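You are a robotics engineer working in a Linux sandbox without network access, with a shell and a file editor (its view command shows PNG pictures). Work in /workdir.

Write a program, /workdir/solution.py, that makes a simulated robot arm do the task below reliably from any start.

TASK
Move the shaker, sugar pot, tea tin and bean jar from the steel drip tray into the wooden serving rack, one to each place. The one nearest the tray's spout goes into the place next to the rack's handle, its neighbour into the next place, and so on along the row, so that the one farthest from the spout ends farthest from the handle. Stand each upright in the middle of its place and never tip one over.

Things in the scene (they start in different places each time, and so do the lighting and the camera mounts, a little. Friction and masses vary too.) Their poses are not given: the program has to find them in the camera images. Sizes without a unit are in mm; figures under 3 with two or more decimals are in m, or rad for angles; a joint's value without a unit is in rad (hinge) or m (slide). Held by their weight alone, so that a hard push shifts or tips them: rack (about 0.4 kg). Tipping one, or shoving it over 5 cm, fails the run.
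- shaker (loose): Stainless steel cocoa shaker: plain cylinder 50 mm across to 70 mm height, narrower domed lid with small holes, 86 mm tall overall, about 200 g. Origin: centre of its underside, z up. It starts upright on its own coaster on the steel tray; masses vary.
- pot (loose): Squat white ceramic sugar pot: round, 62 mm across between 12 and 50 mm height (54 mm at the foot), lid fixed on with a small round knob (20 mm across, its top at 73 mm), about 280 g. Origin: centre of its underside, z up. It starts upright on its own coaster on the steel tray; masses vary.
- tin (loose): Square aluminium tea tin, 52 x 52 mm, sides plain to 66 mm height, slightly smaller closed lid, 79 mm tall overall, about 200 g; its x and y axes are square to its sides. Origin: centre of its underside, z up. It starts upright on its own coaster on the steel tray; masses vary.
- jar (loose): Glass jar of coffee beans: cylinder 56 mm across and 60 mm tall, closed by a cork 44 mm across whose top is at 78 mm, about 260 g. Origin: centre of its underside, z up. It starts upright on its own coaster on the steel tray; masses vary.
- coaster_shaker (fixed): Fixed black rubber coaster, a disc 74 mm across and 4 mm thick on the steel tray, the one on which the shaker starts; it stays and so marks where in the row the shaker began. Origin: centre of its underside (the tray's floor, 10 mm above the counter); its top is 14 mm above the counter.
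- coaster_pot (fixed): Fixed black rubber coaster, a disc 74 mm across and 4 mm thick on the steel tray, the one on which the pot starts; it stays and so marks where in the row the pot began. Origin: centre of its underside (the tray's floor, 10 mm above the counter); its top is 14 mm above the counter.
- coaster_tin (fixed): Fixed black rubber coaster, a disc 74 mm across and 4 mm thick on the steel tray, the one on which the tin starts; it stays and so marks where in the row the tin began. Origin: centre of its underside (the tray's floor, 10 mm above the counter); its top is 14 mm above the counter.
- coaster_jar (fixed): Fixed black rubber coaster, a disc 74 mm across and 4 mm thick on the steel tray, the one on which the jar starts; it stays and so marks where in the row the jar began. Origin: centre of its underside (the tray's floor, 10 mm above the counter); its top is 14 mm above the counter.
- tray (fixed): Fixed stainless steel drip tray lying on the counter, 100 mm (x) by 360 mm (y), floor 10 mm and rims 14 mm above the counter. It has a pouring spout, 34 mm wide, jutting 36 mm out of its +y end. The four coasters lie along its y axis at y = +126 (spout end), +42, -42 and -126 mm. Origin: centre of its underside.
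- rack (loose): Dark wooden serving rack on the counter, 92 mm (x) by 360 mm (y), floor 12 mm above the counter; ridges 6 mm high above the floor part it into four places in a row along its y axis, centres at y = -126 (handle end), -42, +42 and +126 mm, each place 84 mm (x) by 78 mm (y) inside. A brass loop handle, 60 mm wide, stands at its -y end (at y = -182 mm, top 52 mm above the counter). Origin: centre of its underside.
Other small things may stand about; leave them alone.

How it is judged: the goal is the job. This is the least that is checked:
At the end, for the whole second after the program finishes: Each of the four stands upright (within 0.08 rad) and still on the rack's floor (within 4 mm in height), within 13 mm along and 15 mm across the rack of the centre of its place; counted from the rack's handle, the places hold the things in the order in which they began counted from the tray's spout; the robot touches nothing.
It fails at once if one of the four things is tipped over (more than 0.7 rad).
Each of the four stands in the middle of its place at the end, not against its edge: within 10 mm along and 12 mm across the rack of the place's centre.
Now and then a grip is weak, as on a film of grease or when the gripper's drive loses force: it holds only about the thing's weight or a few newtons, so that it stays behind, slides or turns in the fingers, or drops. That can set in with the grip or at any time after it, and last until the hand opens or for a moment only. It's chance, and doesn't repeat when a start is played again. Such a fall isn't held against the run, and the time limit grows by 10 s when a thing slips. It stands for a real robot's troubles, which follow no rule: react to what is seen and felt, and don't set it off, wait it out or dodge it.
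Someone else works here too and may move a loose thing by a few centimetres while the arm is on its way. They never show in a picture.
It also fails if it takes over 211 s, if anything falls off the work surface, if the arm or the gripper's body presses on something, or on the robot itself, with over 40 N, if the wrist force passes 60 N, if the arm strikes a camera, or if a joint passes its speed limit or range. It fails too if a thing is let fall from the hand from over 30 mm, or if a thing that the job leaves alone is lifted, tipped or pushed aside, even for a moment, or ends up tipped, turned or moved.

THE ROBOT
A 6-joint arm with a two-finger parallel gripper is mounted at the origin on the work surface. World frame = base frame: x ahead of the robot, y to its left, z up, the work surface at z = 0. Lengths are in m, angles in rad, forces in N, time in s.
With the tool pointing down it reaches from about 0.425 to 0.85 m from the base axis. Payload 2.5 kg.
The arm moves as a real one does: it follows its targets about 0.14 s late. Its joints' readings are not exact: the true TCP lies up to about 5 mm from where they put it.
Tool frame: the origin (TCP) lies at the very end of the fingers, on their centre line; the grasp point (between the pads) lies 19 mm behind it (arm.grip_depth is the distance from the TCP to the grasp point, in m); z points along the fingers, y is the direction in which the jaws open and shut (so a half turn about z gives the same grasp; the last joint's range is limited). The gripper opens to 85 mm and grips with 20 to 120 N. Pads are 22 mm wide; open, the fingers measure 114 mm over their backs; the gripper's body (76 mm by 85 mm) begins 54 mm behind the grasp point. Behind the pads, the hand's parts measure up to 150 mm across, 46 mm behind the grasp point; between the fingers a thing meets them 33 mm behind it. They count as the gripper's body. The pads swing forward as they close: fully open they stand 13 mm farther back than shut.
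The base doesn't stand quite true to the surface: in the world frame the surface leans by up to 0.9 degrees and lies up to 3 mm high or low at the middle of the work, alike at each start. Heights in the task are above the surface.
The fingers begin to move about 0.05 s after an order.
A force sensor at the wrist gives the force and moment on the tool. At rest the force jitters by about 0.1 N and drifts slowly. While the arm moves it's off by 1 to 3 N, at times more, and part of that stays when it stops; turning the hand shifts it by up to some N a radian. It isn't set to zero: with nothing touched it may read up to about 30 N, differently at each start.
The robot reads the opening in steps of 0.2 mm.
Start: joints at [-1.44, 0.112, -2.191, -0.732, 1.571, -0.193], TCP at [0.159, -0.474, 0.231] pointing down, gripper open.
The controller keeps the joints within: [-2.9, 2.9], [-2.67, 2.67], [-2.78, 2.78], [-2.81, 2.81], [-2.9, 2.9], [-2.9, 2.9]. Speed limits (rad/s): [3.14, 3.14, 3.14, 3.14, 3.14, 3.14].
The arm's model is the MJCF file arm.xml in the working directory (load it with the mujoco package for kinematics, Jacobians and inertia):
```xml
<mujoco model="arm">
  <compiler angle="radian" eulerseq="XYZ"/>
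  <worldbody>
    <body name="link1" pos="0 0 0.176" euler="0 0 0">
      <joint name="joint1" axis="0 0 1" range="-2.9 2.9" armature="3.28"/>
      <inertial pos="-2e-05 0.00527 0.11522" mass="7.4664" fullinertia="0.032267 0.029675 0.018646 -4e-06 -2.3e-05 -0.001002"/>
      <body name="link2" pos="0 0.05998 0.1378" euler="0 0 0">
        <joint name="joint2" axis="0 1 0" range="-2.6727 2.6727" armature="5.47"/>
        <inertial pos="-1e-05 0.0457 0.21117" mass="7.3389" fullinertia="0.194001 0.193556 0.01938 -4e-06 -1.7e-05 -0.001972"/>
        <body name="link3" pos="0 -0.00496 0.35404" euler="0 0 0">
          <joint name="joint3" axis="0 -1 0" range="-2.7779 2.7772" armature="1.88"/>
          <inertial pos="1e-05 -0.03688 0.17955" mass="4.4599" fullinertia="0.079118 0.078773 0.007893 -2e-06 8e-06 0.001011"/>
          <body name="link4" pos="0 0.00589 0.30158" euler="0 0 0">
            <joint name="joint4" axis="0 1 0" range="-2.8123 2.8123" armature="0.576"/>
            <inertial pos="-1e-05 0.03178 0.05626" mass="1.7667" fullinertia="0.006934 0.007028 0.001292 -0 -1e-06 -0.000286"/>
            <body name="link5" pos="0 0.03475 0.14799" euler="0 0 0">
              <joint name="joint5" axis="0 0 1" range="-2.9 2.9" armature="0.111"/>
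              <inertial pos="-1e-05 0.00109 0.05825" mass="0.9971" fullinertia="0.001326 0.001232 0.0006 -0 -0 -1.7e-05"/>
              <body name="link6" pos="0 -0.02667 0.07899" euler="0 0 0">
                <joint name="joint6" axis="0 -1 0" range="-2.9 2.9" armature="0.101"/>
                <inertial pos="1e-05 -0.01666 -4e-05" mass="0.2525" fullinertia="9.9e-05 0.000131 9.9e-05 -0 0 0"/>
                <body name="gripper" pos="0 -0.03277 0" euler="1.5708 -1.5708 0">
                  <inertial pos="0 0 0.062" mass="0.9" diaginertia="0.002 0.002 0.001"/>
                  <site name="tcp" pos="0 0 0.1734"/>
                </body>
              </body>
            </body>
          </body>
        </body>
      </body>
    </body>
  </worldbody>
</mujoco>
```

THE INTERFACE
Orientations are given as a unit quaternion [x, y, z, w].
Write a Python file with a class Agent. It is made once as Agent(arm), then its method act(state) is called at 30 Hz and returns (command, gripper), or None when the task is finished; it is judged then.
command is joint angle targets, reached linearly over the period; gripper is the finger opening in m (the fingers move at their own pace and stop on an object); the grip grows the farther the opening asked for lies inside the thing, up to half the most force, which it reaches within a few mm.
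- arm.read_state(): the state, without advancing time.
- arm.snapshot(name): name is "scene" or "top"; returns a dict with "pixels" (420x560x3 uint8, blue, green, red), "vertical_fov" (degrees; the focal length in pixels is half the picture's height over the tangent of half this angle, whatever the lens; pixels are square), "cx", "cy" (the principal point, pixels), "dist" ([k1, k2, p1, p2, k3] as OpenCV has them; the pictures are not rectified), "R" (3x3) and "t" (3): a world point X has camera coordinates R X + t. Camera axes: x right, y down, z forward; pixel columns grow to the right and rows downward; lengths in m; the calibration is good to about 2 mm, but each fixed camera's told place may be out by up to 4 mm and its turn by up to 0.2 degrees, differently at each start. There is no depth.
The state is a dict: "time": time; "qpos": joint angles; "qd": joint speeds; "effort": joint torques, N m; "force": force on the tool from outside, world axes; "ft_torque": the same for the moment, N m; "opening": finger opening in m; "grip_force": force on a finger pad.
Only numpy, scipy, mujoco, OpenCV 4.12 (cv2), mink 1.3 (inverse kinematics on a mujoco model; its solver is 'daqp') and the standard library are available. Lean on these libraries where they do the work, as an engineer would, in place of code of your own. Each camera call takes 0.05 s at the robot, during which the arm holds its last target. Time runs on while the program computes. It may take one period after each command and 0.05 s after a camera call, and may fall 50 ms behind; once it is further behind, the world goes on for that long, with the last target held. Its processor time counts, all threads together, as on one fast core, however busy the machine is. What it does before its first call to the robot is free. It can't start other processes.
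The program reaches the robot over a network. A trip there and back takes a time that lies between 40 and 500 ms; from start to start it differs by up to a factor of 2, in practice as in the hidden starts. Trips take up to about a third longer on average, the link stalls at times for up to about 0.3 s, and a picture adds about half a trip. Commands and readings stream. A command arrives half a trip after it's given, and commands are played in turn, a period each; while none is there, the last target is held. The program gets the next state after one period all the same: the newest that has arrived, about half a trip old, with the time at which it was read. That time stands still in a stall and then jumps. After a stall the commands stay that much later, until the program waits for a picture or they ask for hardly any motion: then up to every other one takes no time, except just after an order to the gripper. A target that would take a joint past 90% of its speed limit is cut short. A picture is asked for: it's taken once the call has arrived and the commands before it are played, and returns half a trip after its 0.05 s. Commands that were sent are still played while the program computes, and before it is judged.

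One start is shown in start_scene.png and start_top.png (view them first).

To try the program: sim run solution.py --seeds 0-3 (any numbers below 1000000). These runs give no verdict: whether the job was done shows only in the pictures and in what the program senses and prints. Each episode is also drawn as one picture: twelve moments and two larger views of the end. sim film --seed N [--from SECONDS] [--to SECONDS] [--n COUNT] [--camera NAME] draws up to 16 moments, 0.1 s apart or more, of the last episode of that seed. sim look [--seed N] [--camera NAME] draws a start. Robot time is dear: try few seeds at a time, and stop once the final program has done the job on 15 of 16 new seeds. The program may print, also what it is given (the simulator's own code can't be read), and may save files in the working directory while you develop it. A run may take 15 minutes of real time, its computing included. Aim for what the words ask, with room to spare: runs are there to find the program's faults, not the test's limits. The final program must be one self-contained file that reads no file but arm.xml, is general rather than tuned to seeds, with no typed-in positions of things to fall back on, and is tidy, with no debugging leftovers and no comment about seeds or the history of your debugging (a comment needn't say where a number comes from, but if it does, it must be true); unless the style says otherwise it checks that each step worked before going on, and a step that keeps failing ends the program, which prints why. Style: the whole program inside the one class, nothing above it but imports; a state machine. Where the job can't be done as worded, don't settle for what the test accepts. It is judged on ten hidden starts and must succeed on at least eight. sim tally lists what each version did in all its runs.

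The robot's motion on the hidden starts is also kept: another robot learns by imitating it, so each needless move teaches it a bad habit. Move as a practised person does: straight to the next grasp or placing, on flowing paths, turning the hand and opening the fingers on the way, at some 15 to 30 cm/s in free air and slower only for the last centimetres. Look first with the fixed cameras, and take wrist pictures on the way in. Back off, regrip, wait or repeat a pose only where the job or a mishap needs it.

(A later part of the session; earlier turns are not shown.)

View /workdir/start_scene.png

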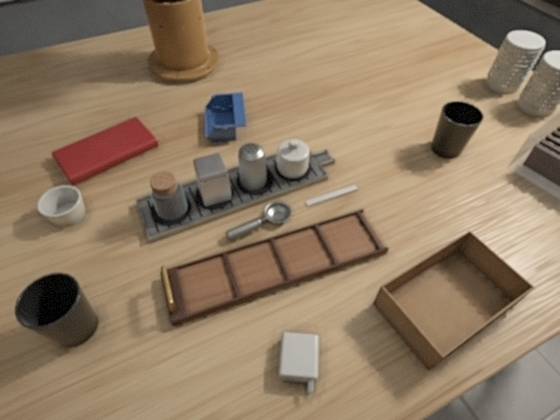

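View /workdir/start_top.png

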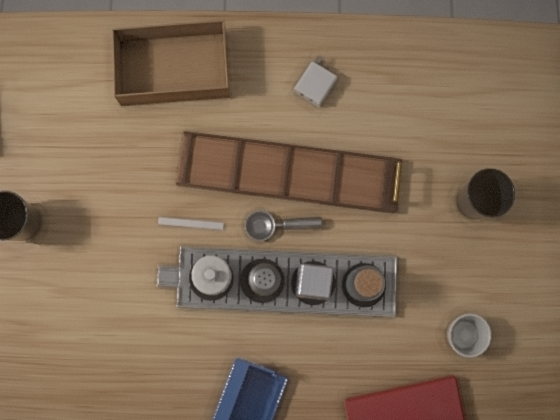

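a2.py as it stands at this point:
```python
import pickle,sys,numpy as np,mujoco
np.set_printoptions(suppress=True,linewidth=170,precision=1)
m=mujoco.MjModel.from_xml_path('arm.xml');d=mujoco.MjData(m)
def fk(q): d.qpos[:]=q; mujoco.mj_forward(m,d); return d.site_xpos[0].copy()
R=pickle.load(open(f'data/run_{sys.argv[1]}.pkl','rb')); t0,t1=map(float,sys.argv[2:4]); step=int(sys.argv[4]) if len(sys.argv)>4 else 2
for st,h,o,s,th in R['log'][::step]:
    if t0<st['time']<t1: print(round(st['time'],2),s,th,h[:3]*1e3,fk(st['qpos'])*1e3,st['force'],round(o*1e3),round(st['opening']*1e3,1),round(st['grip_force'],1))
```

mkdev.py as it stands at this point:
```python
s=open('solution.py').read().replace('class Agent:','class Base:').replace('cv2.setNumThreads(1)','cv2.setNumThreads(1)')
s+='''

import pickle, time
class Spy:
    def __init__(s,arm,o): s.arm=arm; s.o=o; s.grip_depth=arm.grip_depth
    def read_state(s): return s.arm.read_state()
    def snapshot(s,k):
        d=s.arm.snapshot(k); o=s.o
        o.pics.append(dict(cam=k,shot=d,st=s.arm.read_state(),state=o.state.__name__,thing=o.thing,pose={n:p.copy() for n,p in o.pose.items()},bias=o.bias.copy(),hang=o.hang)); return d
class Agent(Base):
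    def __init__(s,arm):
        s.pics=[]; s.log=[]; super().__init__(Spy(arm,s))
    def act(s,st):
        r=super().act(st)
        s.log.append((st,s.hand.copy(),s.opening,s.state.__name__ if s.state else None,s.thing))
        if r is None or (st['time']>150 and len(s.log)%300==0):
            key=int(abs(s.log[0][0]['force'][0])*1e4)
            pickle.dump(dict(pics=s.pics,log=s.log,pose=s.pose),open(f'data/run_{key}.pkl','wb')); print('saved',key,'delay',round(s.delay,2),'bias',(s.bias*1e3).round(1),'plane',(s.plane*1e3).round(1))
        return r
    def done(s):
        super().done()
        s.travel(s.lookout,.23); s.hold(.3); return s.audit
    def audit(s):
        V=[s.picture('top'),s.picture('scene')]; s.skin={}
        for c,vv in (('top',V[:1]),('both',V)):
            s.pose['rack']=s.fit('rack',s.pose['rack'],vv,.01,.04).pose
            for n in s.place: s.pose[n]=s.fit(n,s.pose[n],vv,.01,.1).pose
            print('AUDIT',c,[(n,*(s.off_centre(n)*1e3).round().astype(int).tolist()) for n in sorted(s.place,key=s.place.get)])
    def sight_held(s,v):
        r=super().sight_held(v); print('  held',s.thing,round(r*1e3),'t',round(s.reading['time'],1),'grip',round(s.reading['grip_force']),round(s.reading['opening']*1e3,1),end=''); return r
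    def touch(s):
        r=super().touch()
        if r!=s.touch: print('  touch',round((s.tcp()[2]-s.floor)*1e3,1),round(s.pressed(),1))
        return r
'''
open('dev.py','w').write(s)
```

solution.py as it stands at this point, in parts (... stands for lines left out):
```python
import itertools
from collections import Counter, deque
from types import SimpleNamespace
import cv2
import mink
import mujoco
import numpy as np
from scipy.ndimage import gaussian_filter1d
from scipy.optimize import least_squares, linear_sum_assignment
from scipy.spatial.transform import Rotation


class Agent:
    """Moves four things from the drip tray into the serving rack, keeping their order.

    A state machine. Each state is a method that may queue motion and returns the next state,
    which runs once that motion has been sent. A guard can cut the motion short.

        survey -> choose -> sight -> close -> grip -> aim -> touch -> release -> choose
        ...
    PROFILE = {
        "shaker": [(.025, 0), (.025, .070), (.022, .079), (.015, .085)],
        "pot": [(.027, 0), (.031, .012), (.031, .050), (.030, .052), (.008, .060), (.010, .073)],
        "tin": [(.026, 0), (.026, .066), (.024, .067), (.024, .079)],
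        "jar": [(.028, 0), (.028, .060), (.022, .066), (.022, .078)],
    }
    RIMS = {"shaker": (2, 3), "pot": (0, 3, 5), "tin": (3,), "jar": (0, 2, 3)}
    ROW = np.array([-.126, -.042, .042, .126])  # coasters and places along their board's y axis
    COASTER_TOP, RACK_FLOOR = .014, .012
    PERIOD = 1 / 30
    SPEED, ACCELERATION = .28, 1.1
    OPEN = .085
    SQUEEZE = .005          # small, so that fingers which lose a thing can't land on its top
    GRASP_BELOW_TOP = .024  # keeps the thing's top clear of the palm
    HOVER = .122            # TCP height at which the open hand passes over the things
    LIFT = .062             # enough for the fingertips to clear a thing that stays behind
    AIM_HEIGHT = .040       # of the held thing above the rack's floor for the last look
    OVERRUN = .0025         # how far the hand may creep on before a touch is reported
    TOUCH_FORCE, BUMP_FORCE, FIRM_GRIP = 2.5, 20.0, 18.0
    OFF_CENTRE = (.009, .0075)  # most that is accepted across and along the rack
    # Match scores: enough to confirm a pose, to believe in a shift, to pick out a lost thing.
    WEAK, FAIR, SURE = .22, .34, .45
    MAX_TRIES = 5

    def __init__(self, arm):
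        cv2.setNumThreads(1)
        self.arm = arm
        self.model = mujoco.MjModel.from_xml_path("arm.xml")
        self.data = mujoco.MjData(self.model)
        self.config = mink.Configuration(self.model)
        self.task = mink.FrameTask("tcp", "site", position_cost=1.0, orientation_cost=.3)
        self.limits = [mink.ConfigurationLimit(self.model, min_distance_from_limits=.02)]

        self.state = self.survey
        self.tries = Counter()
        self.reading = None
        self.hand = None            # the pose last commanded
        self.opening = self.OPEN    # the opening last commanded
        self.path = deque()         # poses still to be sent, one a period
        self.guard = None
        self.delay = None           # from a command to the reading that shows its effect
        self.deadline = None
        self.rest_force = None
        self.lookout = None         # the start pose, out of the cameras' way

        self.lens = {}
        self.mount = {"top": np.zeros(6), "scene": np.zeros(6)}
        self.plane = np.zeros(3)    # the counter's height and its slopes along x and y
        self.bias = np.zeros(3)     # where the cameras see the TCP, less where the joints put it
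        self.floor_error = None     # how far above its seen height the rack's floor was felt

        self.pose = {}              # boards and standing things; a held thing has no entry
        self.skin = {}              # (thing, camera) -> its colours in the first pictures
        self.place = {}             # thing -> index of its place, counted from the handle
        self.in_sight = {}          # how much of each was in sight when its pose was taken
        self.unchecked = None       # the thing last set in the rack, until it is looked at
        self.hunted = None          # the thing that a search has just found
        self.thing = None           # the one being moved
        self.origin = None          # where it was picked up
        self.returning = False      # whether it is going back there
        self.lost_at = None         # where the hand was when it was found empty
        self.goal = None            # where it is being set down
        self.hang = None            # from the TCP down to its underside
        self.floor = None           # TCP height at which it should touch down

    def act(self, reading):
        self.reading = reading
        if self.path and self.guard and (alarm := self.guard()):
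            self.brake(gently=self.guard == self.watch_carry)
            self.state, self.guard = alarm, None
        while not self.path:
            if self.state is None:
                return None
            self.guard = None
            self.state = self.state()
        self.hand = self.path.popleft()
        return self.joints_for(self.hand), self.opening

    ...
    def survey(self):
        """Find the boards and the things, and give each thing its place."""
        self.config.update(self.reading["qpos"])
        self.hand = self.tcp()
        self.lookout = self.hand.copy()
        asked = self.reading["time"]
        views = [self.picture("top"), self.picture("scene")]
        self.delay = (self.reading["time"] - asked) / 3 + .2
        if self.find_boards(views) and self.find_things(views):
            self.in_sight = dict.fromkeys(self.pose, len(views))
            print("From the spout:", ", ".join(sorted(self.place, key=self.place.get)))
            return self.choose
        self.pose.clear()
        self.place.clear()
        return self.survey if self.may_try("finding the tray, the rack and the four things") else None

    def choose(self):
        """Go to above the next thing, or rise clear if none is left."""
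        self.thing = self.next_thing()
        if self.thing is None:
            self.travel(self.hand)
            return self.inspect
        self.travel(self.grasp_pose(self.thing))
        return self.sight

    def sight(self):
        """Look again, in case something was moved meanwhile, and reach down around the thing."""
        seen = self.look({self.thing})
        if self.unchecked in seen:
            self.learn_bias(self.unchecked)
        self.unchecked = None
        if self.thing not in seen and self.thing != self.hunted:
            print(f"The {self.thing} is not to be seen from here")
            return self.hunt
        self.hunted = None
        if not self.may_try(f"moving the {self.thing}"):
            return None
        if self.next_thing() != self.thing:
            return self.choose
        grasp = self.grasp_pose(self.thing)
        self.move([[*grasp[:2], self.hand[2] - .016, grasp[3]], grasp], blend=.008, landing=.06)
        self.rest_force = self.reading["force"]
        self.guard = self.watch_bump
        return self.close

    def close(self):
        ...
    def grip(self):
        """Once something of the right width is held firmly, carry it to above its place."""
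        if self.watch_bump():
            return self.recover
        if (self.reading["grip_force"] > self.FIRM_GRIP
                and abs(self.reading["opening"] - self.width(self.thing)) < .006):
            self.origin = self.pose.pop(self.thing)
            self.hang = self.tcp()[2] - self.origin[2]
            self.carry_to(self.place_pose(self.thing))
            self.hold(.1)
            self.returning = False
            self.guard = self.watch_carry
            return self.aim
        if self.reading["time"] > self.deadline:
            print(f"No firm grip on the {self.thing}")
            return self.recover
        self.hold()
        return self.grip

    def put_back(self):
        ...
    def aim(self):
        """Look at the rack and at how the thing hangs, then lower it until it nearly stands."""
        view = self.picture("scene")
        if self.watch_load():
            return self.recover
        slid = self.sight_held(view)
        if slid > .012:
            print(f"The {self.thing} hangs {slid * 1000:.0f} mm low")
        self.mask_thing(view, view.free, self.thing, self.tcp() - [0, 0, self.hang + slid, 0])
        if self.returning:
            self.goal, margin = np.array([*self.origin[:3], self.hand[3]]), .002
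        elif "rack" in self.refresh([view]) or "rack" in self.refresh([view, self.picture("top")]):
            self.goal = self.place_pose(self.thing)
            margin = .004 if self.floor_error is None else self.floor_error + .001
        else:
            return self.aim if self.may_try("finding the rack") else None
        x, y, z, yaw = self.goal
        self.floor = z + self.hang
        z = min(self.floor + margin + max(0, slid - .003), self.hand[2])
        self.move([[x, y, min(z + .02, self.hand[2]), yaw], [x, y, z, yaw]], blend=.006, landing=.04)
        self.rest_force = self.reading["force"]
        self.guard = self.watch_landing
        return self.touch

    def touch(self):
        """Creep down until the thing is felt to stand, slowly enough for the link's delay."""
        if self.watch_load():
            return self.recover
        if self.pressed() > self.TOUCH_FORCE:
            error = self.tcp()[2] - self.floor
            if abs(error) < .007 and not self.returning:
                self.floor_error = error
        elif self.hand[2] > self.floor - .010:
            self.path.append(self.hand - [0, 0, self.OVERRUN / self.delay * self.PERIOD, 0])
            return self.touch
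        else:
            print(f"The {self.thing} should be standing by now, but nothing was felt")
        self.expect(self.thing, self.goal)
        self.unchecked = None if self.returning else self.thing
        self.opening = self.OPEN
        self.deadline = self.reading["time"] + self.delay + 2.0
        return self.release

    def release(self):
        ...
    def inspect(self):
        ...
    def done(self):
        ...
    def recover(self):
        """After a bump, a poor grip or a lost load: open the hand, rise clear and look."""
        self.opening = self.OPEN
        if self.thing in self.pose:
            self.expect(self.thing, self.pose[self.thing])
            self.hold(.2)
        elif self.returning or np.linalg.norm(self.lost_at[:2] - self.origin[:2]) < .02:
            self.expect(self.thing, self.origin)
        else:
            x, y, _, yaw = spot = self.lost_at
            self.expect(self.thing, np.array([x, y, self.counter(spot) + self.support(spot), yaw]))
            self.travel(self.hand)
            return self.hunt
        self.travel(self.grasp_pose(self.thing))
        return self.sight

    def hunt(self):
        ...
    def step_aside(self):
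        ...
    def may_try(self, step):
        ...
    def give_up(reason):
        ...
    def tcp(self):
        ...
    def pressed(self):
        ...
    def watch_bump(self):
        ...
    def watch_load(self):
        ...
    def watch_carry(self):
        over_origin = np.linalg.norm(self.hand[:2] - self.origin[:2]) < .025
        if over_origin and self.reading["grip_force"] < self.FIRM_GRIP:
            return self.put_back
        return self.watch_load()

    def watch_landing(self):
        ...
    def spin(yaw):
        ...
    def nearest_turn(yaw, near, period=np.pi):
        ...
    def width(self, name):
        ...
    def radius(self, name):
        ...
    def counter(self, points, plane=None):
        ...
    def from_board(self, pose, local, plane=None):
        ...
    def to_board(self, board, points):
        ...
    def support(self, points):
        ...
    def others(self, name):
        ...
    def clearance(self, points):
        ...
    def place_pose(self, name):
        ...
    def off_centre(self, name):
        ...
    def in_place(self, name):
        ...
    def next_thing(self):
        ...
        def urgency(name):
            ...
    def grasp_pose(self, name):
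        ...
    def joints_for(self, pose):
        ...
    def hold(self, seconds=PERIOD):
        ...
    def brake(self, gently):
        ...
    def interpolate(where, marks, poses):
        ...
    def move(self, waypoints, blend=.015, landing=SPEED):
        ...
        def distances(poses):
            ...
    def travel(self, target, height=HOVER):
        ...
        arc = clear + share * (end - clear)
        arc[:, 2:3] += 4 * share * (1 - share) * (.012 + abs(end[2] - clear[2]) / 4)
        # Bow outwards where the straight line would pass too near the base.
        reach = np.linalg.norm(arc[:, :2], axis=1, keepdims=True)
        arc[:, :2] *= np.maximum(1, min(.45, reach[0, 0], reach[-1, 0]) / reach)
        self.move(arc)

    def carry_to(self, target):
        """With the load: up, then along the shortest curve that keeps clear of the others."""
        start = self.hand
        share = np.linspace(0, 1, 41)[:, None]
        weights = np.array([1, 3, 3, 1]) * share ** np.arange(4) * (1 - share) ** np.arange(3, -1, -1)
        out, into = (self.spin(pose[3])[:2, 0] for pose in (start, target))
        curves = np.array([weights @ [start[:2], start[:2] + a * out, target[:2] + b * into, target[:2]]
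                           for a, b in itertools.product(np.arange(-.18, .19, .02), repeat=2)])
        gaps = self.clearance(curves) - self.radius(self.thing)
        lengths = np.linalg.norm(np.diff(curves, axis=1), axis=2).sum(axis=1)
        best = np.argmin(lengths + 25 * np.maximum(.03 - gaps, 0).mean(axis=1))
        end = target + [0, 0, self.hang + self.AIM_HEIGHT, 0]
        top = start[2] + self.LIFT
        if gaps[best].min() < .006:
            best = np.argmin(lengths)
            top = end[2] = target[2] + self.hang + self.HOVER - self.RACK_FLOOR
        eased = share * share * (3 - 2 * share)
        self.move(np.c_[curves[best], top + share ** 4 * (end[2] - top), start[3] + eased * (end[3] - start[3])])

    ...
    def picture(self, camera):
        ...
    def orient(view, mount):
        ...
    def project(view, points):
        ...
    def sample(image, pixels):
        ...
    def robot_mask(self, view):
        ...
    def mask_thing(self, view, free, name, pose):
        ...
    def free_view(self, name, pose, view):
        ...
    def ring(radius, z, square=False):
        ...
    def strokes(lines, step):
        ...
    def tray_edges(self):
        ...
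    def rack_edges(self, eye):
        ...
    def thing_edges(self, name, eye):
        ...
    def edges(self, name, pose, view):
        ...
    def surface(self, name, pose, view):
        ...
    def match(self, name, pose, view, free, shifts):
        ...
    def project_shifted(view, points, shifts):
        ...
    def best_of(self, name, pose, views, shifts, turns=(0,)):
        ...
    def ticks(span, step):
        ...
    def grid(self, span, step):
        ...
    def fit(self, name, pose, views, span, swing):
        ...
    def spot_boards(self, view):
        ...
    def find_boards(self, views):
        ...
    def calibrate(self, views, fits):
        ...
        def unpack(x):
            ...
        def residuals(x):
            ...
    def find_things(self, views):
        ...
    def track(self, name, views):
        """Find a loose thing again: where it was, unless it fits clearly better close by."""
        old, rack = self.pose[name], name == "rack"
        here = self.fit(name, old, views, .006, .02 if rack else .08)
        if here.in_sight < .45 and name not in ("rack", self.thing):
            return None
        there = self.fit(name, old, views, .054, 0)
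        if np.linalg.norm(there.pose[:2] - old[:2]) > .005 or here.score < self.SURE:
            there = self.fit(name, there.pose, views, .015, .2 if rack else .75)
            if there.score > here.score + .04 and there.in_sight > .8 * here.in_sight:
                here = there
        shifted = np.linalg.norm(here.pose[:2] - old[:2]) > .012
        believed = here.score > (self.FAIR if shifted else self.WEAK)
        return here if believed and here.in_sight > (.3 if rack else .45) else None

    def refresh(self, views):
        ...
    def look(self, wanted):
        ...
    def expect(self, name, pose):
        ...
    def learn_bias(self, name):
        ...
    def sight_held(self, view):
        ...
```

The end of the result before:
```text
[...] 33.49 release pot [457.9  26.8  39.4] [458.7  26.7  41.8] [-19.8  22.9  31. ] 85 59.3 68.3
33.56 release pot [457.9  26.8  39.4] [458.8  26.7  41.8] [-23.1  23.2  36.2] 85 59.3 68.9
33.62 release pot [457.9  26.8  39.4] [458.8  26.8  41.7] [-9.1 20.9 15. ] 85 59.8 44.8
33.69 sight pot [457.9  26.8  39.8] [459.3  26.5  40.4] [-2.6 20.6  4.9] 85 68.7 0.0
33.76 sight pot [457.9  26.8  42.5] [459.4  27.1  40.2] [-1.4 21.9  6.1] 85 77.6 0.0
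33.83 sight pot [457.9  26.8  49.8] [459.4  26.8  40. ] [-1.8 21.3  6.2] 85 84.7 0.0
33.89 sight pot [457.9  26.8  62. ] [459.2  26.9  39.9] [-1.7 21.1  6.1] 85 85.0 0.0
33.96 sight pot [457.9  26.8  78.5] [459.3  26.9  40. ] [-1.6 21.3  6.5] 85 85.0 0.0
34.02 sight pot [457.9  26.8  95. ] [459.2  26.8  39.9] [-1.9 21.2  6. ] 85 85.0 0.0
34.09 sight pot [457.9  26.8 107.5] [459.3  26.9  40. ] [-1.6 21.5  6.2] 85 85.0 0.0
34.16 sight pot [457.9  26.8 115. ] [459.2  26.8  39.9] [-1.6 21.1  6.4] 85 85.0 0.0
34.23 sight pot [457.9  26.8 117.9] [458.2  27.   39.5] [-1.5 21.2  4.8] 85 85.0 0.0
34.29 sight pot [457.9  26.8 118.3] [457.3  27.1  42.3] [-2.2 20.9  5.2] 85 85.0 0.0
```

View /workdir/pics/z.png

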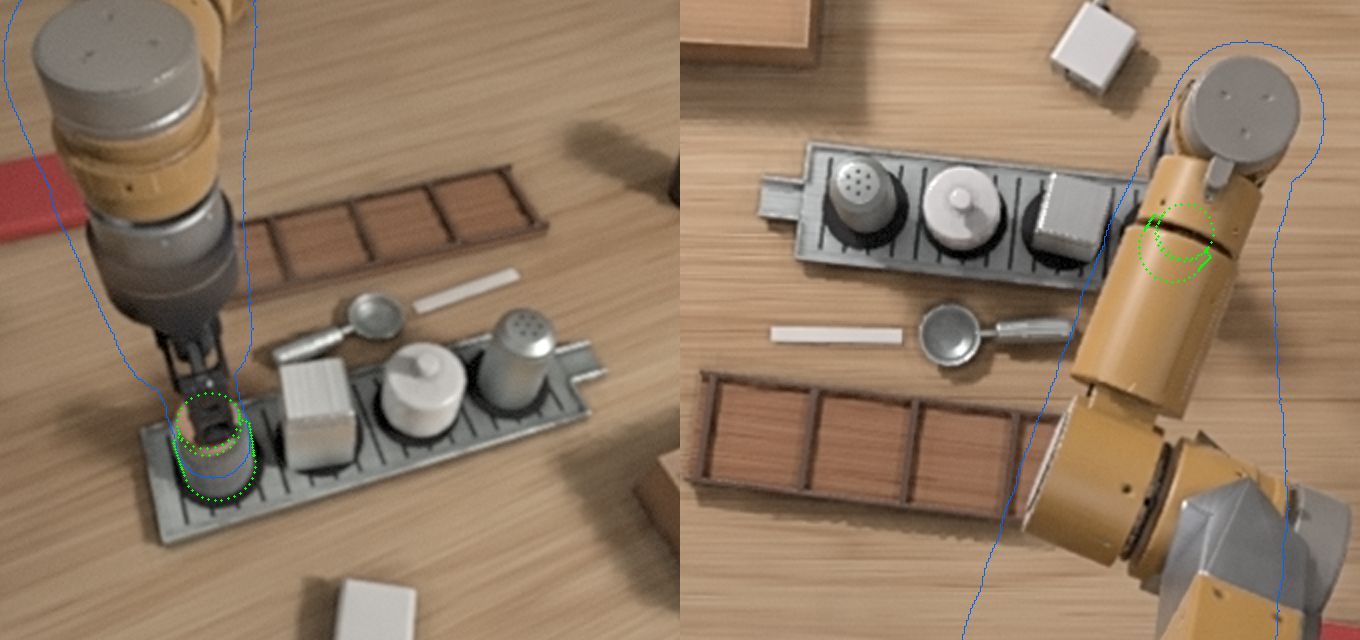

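```bash
cd /workdir; python - <<'E'
import pickle,numpy as np,glob,itertools
for g in sorted(glob.glob('data/run_*.pkl')):
    L=pickle.load(open(g,'rb'))['log']
    out=[];pk=[]
    held=False
    for i,(st,h,o,s,th) in enumerate(L):
        if s in('aim','touch','put_back') and st['grip_force']<45: out.append((th,round(st['time'],2),round(st['grip_force'])))
    for k,grp in itertools.groupby(L,key=lambda l:l[3]=='release'):
        grp=list(grp)
        if k: f=[l[0]['force'][2] for l in grp]; pk.append(round(max(f)-f[0]))
    T=np.array([l[0]['time'] for l in L]); 
    print(g[9:-4],'press',pk,'stalls',int((np.diff(T)==0).sum()),[(k,[x[1:] for x in v][:9]) for k,v in itertools.groupby(out,key=lambda x:x[0])])
E
python a2.py 47285 15.6 20.5 4
```

```text
106507 press [10, 10, 10, 11] stalls 0 [('shaker', [(4.97, 0)]), ('tin', [(42.62, 41)])]
1803 press [18, 18, 17, 18, 17, 19, 19, 14] stalls 0 [('tin', [(6.17, 0)]), ('jar', [(17.07, 27)]), ('shaker', [(26.29, 34), (26.56, 20), (26.59, 17), (26.62, 16), (26.66, 16), (26.69, 16), (26.73, 16), (26.76, 16), (26.79, 16)]), ('jar', [(32.77, 26), (33.11, 43), (33.14, 41), (33.17, 41), (33.21, 40), (33.24, 41), (33.27, 40), (33.31, 40), (33.34, 40)]), ('shaker', [(76.03, 34)])]
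20872 press [9, 8, 9, 8] stalls 0 [('pot', [(5.35, 31)]), ('shaker', [(13.51, 28)])]
20903 press [16, 2, 19, 19] stalls 4 [('shaker', [(5.92, 0)]), ('tin', [(16.11, 42), (16.14, 31), (16.18, 28), (16.21, 27), (16.24, 27), (16.27, 27), (16.31, 27), (16.34, 27), (16.38, 27)]), ('jar', [(53.83, 30)])]
22637 press [8, 7, 9, 32, 7] stalls 4 [('tin', [(5.41, 37)]), ('shaker', [(14.2, 29)]), ('pot', [(30.44, 33), (30.71, 24), (30.74, 14), (36.41, 25)])]
25369 press [12, 16, 14, 12, 15] stalls 0 [('tin', [(5.46, 0)])]
30384 press [9, 10, 11, 11] stalls 0 [('tin', [(5.55, 0), (9.91, 17), (9.94, 13)]), ('shaker', [(26.83, 26)]), ('pot', [(35.92, 36)])]
3520 press [13, 17, 15, 14] stalls 0 [('tin', [(5.58, 0)]), ('jar', [(15.81, 15), (15.84, 9), (15.88, 7), (15.91, 6), (15.94, 6), (15.97, 6), (16.01, 6), (16.04, 6), (16.07, 6)])]
36911 press [14, 17, 18, 19] stalls 0 [('jar', [(16.12, 39)])]
42816 press [14, 15, 22, 20] stalls 0 [('tin', [(6.0, 0)]), ('shaker', [(15.27, 42)])]
47285 press [20, 13, 18, 14] stalls 0 [('pot', [(5.9, 0)]), ('tin', [(16.0, 26), (19.12, 31), (19.15, 23), (19.18, 20)]), ('jar', [(23.62, 44)])]
47533 press [11, 11, 11, 11] stalls 0 [('tin', [(5.33, 0)]), ('pot', [(15.66, 41)]), ('shaker', [(23.74, 30)]), ('jar', [(32.2, 22)])]
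58569 press [16, 14, 16, 14] stalls 0 [('jar', [(6.09, 40)])]
70905 press [9, 7, 9, 10] stalls 0 [('pot', [(4.75, 0)]), ('jar', [(13.18, 26)]), ('shaker', [(27.99, 33)])]
15.7 grip tin [657.3  87.9  51.1] [657.   87.9  52.1] [-4.9 -3.7 -7.3] 36 84.5 0.0
15.83 grip tin [657.3  87.9  51.1] [657.8  88.   51.8] [-4.8 -3.4 -6.4] 36 67.3 0.0
15.97 grip tin [657.3  87.9  51.1] [658.   88.   51.9] [-4.8 -3.4 -6.7] 36 53.5 0.0
16.1 aim tin [657.3  87.9  57.3] [658.4  88.   52.4] [-10.4  -3.2   1.2] 36 51.3 63.4
16.23 aim tin [657.1  87.8  81.1] [658.4  88.   52.4] [-9.  -3.7 -1. ] 36 51.3 63.2
16.37 aim tin [652.5  86.6 105. ] [658.4  88.   52.4] [-8.7 -3.8 -1. ] 36 51.3 63.2
16.5 aim tin [634.1  81.3 112.5] [658.4  88.   52.4] [-8.8 -3.8 -1.1] 36 51.3 63.2
16.63 aim tin [601.   69.2 113.1] [656.5  87.8  53.2] [ -5.4  -3.6 -11.2] 36 51.3 62.4
16.77 aim tin [567.9  52.1 113.1] [656.5  87.9  72.6] [-5.5 -4.1 -9.9] 36 51.3 62.4
16.9 aim tin [537.9  30.1 112.8] [655.8  87.9 100.6] [-3.9 -3.4 -7.8] 36 51.3 62.4
17.03 aim tin [512.3   3.2 112.1] [640.3  83.8 111.8] [-3.8 -3.  -9.4] 36 51.3 62.4
17.17 aim tin [491.9 -27.7 109.8] [610.4  73.4 113.3] [-3.5 -2.3 -8.3] 36 51.3 62.4
17.3 aim tin [476.  -58.8 102.4] [577.7  57.5 113.7] [-4.6 -5.5 -9.4] 36 51.3 62.4
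17.43 aim tin [465.9 -74.9  91.3] [547.4  36.7 114. ] [-6.1 -4.6 -8.1] 36 51.3 62.4
17.57 aim tin [463.7 -77.7  88.2] [521.   10.9 113.7] [-4.7 -4.7 -9.3] 36 51.3 62.4
17.7 touch tin [463.7 -77.7  87.9] [499.7 -19.1 112.1] [-4.7 -5.1 -9.2] 36 51.3 62.4
18.55 touch tin [463.7 -77.7  77.9] [464.4 -77.5  88.6] [-4.9 -3.6 -9. ] 36 51.3 62.4
18.68 touch tin [463.7 -77.7  60.1] [464.2 -77.6  88.4] [-4.9 -3.7 -9.1] 36 51.3 62.4
18.82 touch tin [463.7 -77.7  53.4] [464.2 -77.6  88.3] [-5.  -3.5 -8.9] 36 51.3 62.4
18.95 touch tin [463.7 -77.7  48.6] [464.3 -77.7  88.1] [-4.8 -3.1 -8.4] 36 51.3 62.4
19.08 touch tin [463.7 -77.7  47.5] [465.4 -78.1  81.7] [-5.  -3.7 -7.4] 36 51.1 68.1
19.22 touch tin [463.7 -77.7  46.8] [463.2 -77.3  63.7] [ -5.3  -4.4 -12. ] 36 50.8 68.1
19.35 touch tin [463.7 -77.7  46.1] [462.9 -77.2  54. ] [-4.9 -3.3 -8.9] 36 50.8 70.7
19.48 release tin [463.7 -77.7  45.5] [464.3 -77.8  50.3] [-6.9 -3.2 -0.5] 85 50.8 72.1
19.62 release tin [463.7 -77.7  45.5] [466.1 -78.4  50.1] [-8.5 -2.4  5.1] 85 50.8 72.7
19.75 release tin [463.7 -77.7  45.5] [466.8 -78.7  50. ] [-8.7 -1.7  8.6] 85 50.8 73.0
19.88 release tin [463.7 -77.7  45.5] [467.3 -78.9  49.9] [-9.6 -1.6 11.6] 85 50.8 73.4
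20.02 sight jar [463.7 -77.7  46.8] [464.9 -78.1  46.7] [-6.3 -3.5 -9.3] 85 60.2 0.0
20.15 sight jar [463.7 -77.7  61.4] [465.  -78.   46.3] [-5.  -3.2 -7.5] 85 78.7 0.0
20.28 sight jar [464.3 -77.4  92.5] [464.9 -78.   46.2] [-4.8 -3.3 -7. ] 85 85.0 0.0
20.42 sight jar [472.1 -74.1 114. ] [464.6 -77.9  46. ] [-4.9 -3.2 -6.7] 85 85.0 0.0
```

```bash
cd /workdir; python - <<'E'
s=open('solution.py').read().replace('class Agent:','class Base:')
s+='''
class Agent(Base):
    def grip(s):
        s.g=getattr(s,'g',None) or s.probe()
        try: next(s.g); return s.grip
        except StopIteration:
            s.g=None; s.place.pop(s.thing); s.travel(s.hand); return s.choose if s.place else None
    def close(s): return s.grip
    def probe(s):
        w=s.width(s.thing); out=[]
        while s.opening>w+.003: s.opening-=.002; s.hold(); yield
        for q in (.5,1,1.5,2,2.5,3,1.5):
            s.opening=w-q/1e3; s.hold(.9); yield
            out.append((q,round(s.reading['opening']*1e3,1),round(s.reading['grip_force'],1)))
        f0=s.reading['force'].copy(); z0=s.tcp()[2]; F=[]
        for k in range(110):
            if s.reading['force'][2]-f0[2]>38: break
            s.path.append(s.hand-[0,0,.00005,0]); yield
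            if k%12==0: F.append((round((z0-s.tcp()[2])*1e3,1),round(s.reading['force'][2]-f0[2]),round(s.reading['grip_force'])))
        print(s.thing,out,F); s.opening=.085; s.hold(.5); yield
'''
open('probe.py','w').write(s)
E
sim run probe.py --seeds 14-15
```

```text
seed 14: ran (59.3 s, 0.42 s of it while the program computed)
  peaks (forces smoothed over 0.04 s; joint_speed as a share of its limit): {'wrist_N': 51.51, 'joint_speed': 0.24}
  printed:
    From the spout: shaker, tin, pot, jar
    jar [(0.5, 55.8, 10.3), (1, 55.3, 20.0), (1.5, 55.1, 31.0), (2, 54.9, 42.4), (2.5, 54.6, 54.1), (3, 54.4, 61.0), (1.5, 54.6, 48.0)] [(np.float64(0.0), 0, 48), (np.float64(0.0), 0, 48), (np.float64(0.0), 3, 48), (np.float64(0.0), 6, 48), (np.float64(0.1), 12, 49), (np.float64(0.1), 13, 49), (np.float64(0.1), 15, 49), (np.float64(0.1), 21, 50), (np.float64(0.1), 20, 49), (np.float64(0.1), 26, 50)]
    pot [(0.5, 61.5, 1.4), (1, 61.1, 3.1), (1.5, 60.7, 11.1), (2, 60.4, 21.0), (2.5, 60.0, 31.6), (3, 59.8, 42.5), (1.5, 60.7, 15.7)] [(np.float64(0.0), 0, 16), (np.float64(0.0), 0, 16), (np.float64(0.0), 4, 16), (np.float64(0.1), 10, 16), (np.float64(0.1), 16, 17), (np.float64(0.2), 23, 18), (np.float64(0.2), 28, 18), (np.float64(0.7), 30, 19), (np.float64(1.0), 32, 19), (np.float64(1.6), 31, 20)]
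    tin [(0.5, 52.0, 18.4), (1, 51.5, 30.7), (1.5, 51.3, 45.8), (2, 51.5, 42.7), (2.5, 51.5, 42.7), (3, 51.5, 42.7), (1.5, 51.5, 42.7)] [(np.float64(0.0), 0, 43), (np.float64(0.0), 0, 43), (np.float64(0.8), 0, 43), (np.float64(1.5), 0, 43), (np.float64(2.0), 0, 43), (np.float64(2.6), 0, 43), (np.float64(3.1), 0, 43), (np.float64(3.7), 0, 43), (np.float64(4.2), 0, 43), (np.float64(4.8), 0, 43)]
    shaker [(0.5, 49.5, 5.3), (1, 49.3, 14.4), (1.5, 49.3, 12.4), (2, 49.3, 12.4), (2.5, 49.3, 12.9), (3, 49.3, 12.9), (1.5, 49.3, 12.9)] [(np.float64(0.0), 0, 13), (np.float64(0.0), 0, 13), (np.float64(0.5), 0, 13), (np.float64(0.8), 0, 13), (np.float64(1.3), 0, 13), (np.float64(1.8), 0, 13), (np.float64(2.3), 0, 13), (np.float64(2.9), 0, 13), (np.float64(3.4), 0, 14), (np.float64(4.0), 0, 13)]
seed 15: stopped at 13.75 s: the force at the wrist passed 60 N (13.75 s, 0.3 s of it while the program computed)
  peaks (forces smoothed over 0.04 s; joint_speed as a share of its limit): {'wrist_N': 60.16, 'joint_speed': 0.3}
  printed:
    From the spout: tin, shaker, jar, pot
seed 14 drawn, picture: /workdir/pics/film_30_14.png
seed 15 drawn, picture: /workdir/pics/film_30_15.png
2 run
```

```bash
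cd /workdir; python - <<'E'
s=open('solution.py').read()
def rep(a,b,n=1):
    global s
    assert s.count(a)==n,(s.count(a),a); s=s.replace(a,b)
rep("OVERRUN = .0025 ","OVERRUN = .002  ")
rep('''        self.reading = reading
        if self.path and''','''        self.stalled = self.reading is not None and reading["time"] <= self.reading["time"]
        self.reading = reading
        if self.path and''')
rep("        self.reading = None\n","        self.reading = None\n        self.stalled = False        # no new reading came in this period\n")
rep('''            self.path.append(self.hand - [0, 0, self.OVERRUN / self.delay * self.PERIOD, 0])
''','''            speed = 0 if self.stalled else self.OVERRUN / self.delay
            self.path.append(self.hand - [0, 0, speed * self.PERIOD, 0])
''')
rep('''        over_origin = np.linalg.norm(self.hand[:2] - self.origin[:2]) < .025
        if over_origin and self.reading["grip_force"] < self.FIRM_GRIP:
''','''        self.grip_forces.append(self.reading["grip_force"])
        over_origin = np.linalg.norm(self.hand[:2] - self.origin[:2]) < .035
        if over_origin and max(self.grip_forces[-3:]) < self.FIRM_GRIP:
''')
rep("            self.returning = False\n            self.guard","            self.returning = False\n            self.grip_forces = [self.reading[\"grip_force\"]]\n            self.guard")
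rep("        self.returning = False      #","        self.grip_forces = []       # felt since then\n        self.returning = False      #")
rep("self.hand[3]]), .002\n","self.hand[3]]), .001\n")
rep("margin = .004 if","margin = .003 if")
rep('''        x, y, z, yaw = self.goal
''','''        if min([*self.grip_forces[3:], self.reading["grip_force"]]) < .7 * max(self.grip_forces):
            margin += .004  # the grip faltered, and a short slide is hard to see
        x, y, z, yaw = self.goal
''')
rep("        self.travel(self.grasp_pose(self.thing))\n","        self.approach()\n",2)
rep("self.move([[*grasp[:2], self.hand[2] - .016, grasp[3]], grasp], blend=.008, landing=.06)","above = [*grasp[:2], self.counter(grasp) + self.HOVER - .014, grasp[3]]\n        self.move([above, grasp], blend=.01, landing=.06)")
rep('''    def carry_to(self''','''    def approach(self):
        """To above the thing; a little behind it where the hand would hide it from a steep view."""
        grasp = self.grasp_pose(self.thing)
        toward = self.scene_eye - grasp[:3]
        distance = np.linalg.norm(toward[:2])
        back = np.clip(.085 - .09 * distance / toward[2], 0, .045)
        grasp[:2] -= back * toward[:2] / distance
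        self.travel(grasp, self.HOVER + back / 2)

    def carry_to(self''')
rep("            self.in_sight = dict.fromkeys","            self.scene_eye = views[1].eye\n            self.in_sight = dict.fromkeys")
rep("        self.lens = {}\n","        self.lens = {}\n        self.scene_eye = None\n")
rep("        return here if believed and here.in_sight > (.3 if rack else .45) else None","        return here if believed and here.in_sight > (.3 if rack or here.score > self.SURE else .45) else None")
open('solution.py','w').write(s)
E
python mkdev.py; sed -n '/def joints_for/,/- cameras/p' solution.py; sim run dev.py --seeds 12,16,17,18
```

```text
    def joints_for(self, pose):
        pointing_down = np.array([[0, -1, 0], [-1, 0, 0], [0, 0, -1.0]])
        rotation = mink.SO3.from_matrix(self.spin(pose[3]) @ pointing_down)
        self.task.set_target(mink.SE3.from_rotation_and_translation(rotation, pose[:3] - self.bias))
        for _ in range(2):
            velocity = mink.solve_ik(self.config, [self.task], 1.0, "daqp", 1e-6, limits=self.limits)
            self.config.integrate_inplace(velocity, 1.0)
        return self.config.q

    def hold(self, seconds=PERIOD):
        pose = self.path[-1] if self.path else self.hand
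        self.path.extend([pose] * round(seconds / self.PERIOD))

    def brake(self, gently):
        """Drop the rest of the path; if gently, slow down along its next stretch."""
        ahead = np.array([self.hand, *self.path])
        self.path.clear()
        if gently:
            self.path.extend(self.interpolate(np.cumsum([.8, .6, .4, .2]), np.arange(len(ahead)), ahead))

    @staticmethod
    def interpolate(where, marks, poses):
        return np.column_stack([np.interp(where, marks, column) for column in poses.T])

    def move(self, waypoints, blend=.015, landing=SPEED):
        """Queue a path through the waypoints with rounded corners, ending at rest.

        The last centimetre is taken no faster than the landing speed.
        """
        corners = np.array([self.hand, *waypoints])
        metric = [1, 1, 1, .15]  # a radian of turn takes as long as 15 cm of travel

        def distances(poses):
            return np.r_[0, np.cumsum(np.linalg.norm(np.diff(poses, axis=0) * metric, axis=1))]

        marks = distances(corners)
        if marks[-1] < .001:
            return
        count = int(marks[-1] / .001) + 3
        poses = self.interpolate(np.linspace(0, marks[-1], count), marks, corners)
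        poses = np.pad(poses, ((count, count), (0, 0)), "reflect", reflect_type="odd")
        poses = gaussian_filter1d(poses, min(blend / .001, count / 4), axis=0)[count:-count]

        s = distances(poses)
        bend = np.linalg.norm(np.gradient(np.gradient(poses * metric, s, axis=0), s, axis=0), axis=1)
        cap = np.minimum(self.SPEED ** 2, self.ACCELERATION / (bend + 1e-6))
        cap[s > s[-1] - .01] = np.minimum(cap[s > s[-1] - .01], landing ** 2)
        cap[[0, -1]] = 0
        speed = np.sqrt((cap + 2 * self.ACCELERATION * np.abs(s[:, None] - s)).min(axis=1))
        times = np.r_[0, np.cumsum(2 * np.diff(s) / (speed[1:] + speed[:-1]))]
        ticks = np.arange(-1, int(times[-1] / self.PERIOD) + 4) * self.PERIOD
        timed = self.interpolate(ticks, times, poses)
        self.path.extend(gaussian_filter1d(timed, 1, axis=0, mode="nearest")[1:-1])
        self.path[-1] = corners[-1]

    def travel(self, target, height=HOVER):
        """With the open hand: straight up until it is clear, then over to above the target."""
        start = self.hand
        end = np.array([target[0], target[1], self.counter(target) + height, target[3]])
        if np.linalg.norm(end[:2] - start[:2]) < .01:
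            return self.move([end])
        clear = np.array([start[0], start[1], max(start[2], self.counter(start) + self.HOVER - .005), start[3]])
        share = np.linspace(0, 1, 21)[:, None]
        arc = clear + share * (end - clear)
        arc[:, 2:3] += 4 * share * (1 - share) * (.012 + abs(end[2] - clear[2]) / 4)
        # Bow outwards where the straight line would pass too near the base.
        reach = np.linalg.norm(arc[:, :2], axis=1, keepdims=True)
        arc[:, :2] *= np.maximum(1, min(.45, reach[0, 0], reach[-1, 0]) / reach)
        self.move(arc)

    def approach(self):
        """To above the thing; a little behind it where the hand would hide it from a steep view."""
        grasp = self.grasp_pose(self.thing)
        toward = self.scene_eye - grasp[:3]
        distance = np.linalg.norm(toward[:2])
        back = np.clip(.085 - .09 * distance / toward[2], 0, .045)
        grasp[:2] -= back * toward[:2] / distance
        self.travel(grasp, self.HOVER + back / 2)

    def carry_to(self, target):
        """With the load: up, then along the shortest curve that keeps clear of the others."""
        start = self.hand
        share = np.linspace(0, 1, 41)[:, None]
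        weights = np.array([1, 3, 3, 1]) * share ** np.arange(4) * (1 - share) ** np.arange(3, -1, -1)
        out, into = (self.spin(pose[3])[:2, 0] for pose in (start, target))
        curves = np.array([weights @ [start[:2], start[:2] + a * out, target[:2] + b * into, target[:2]]
                           for a, b in itertools.product(np.arange(-.18, .19, .02), repeat=2)])
        gaps = self.clearance(curves) - self.radius(self.thing)
        lengths = np.linalg.norm(np.diff(curves, axis=1), axis=2).sum(axis=1)
        best = np.argmin(lengths + 25 * np.maximum(.03 - gaps, 0).mean(axis=1))
        end = target + [0, 0, self.hang + self.AIM_HEIGHT, 0]
        top = start[2] + self.LIFT
        if gaps[best].min() < .006:
            best = np.argmin(lengths)
            top = end[2] = target[2] + self.hang + self.HOVER - self.RACK_FLOOR
        eased = share * share * (3 - 2 * share)
        self.move(np.c_[curves[best], top + share ** 4 * (end[2] - top), start[3] + eased * (end[3] - start[3])])

    # ------------------------------------------------------------------ cameras
seed 12: ran (48.43 s, 0.94 s of it while the program computed)
  peaks (forces smoothed over 0.04 s; joint_speed as a share of its limit): {'wrist_N': 17.82, 'joint_speed': 0.34}
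  printed:
    From the spout: shaker, pot, tin, jar
      held jar 0 t 9.1 grip 64 54.2  touch -1.1 2.6
      held shaker 0 t 18.2 grip 62 48.2  touch -2.6 3.0
      held tin 0 t 26.9 grip 62 51.1  touch -1.7 3.4
    The grip on the pot went weak
    The pot has slipped out
      held pot 0 t 39.0 grip 65 59.1  touch -2.0 3.3
    Place 1: shaker, +1 mm along, +3 mm across
    Place 2: pot, +0 mm along, +2 mm across
    Place 3: tin, -1 mm along, -3 mm across
    Place 4: jar, -5 mm along, +2 mm across
    Done
    AUDIT top [('shaker', 3, 2), ('pot', 4, -2), ('tin', 1, -2), ('jar', 3, -1)]
    AUDIT both [('shaker', 4, 0), ('pot', 1, 0), ('tin', 1, -2), ('jar', 2, -4)]
    saved 36911 delay 0.59 bias [ 1.5 -0.2  0. ] plane [-0.5  8.5  0.1]
seed 16: ran (43.98 s, 0.91 s of it while the program computed)
  peaks (forces smoothed over 0.04 s; joint_speed as a share of its limit): {'wrist_N': 18.75, 'joint_speed': 0.31}; upsets: ['rack was moved 20 mm at 4.0 s']
  printed:
    From the spout: tin, jar, pot, shaker
    The rack is 20 mm from where it was
      held shaker 0 t 8.9 grip 62 48.4  touch -2.5 2.8
      held tin 0 t 18.6 grip 62 51.1  touch -1.8 2.5
      held pot 0 t 26.4 grip 65 59.3  touch -1.9 3.0
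      held jar 0 t 34.5 grip 64 54.2  touch -2.2 2.5
    Place 1: tin, +2 mm along, +4 mm across
    Place 2: jar, -1 mm along, -3 mm across
    Place 3: pot, -3 mm along, -0 mm across
    Place 4: shaker, -4 mm along, +3 mm across
    Done
    AUDIT top [('tin', 3, 2), ('jar', 1, -1), ('pot', 0, -4), ('shaker', 2, -3)]
    AUDIT both [('tin', 3, 2), ('jar', 0, 0), ('pot', -2, -3), ('shaker', 1, -3)]
    saved 51928 delay 0.6 bias [3.3 0.4 0. ] plane [-0.6  5.9  2.6]
seed 17: ran (41.53 s, 0.8 s of it while the program computed)
  peaks (forces smoothed over 0.04 s; joint_speed as a share of its limit): {'wrist_N': 18.87, 'joint_speed': 0.33}
  printed:
    From the spout: shaker, pot, tin, jar
      held jar 0 t 8.0 grip 64 54.2  touch 0.6 2.9
      held shaker 0 t 16.2 grip 31 48.8  touch 2.0 3.4
      held tin 0 t 24.6 grip 63 51.1  touch 0.9 3.4
      held pot 0 t 32.5 grip 65 59.3  touch 1.8 3.1
    Place 1: shaker, +2 mm along, -0 mm across
    Place 2: pot, -0 mm along, +0 mm across
    Place 3: tin, +2 mm along, -2 mm across
    Place 4: jar, +1 mm along, -2 mm across
    Done
    AUDIT top [('shaker', 1, 2), ('pot', 5, 3), ('tin', 0, 1), ('jar', 0, 3)]
    AUDIT both [('shaker', 1, 2), ('pot', 3, 3), ('tin', 0, 1), ('jar', -1, 3)]
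    saved 118928 delay 0.54 bias [-2.9 -0.1  0. ] plane [-0.6 13.5  4.4]
seed 18: ran (50.04 s, 1.07 s of it while the program computed)
  peaks (forces smoothed over 0.04 s; joint_speed as a share of its limit): {'wrist_N': 14.48, 'joint_speed': 0.32}; upsets: ['rack was moved 35 mm at 7.2 s']
  printed:
    From the spout: pot, shaker, jar, tin
      held tin 0 t 8.7 grip 64 51.1The rack is 35 mm from where it was
      touch -1.5 3.2
      held pot 0 t 17.8 grip 66 59.3  touch -2.4 2.8
      held jar 0 t 25.9 grip 63 54.2  touch -2.0 2.7
      held shaker 0 t 33.5 grip 62 48.4  touch -2.4 3.5
      held tin 0 t 40.9 grip 63 51.1  touch 0.1 8.9
    Place 1: pot, +1 mm along, +5 mm across
    Place 2: shaker, -0 mm along, +4 mm across
    Place 3: jar, -2 mm along, -0 mm across
    Place 4: tin, +2 mm along, +0 mm across
    Done
    AUDIT top [('pot', 6, -1), ('shaker', 3, 1), ('jar', 2, 0), ('tin', -1, 4)]
    AUDIT both [('pot', 3, 2), ('shaker', 3, 1), ('jar', 0, -2), ('tin', 0, 3)]
    saved 50579 delay 0.55 bias [4.7 0.1 0. ] plane [-0.4  6.6  0.3]
seed 12 drawn, picture: /workdir/pics/film_34_12.png
seed 16 drawn, picture: /workdir/pics/film_34_16.png
seed 17 drawn, picture: /workdir/pics/film_34_17.png
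seed 18 drawn, picture: /workdir/pics/film_34_18.png
4 run
```

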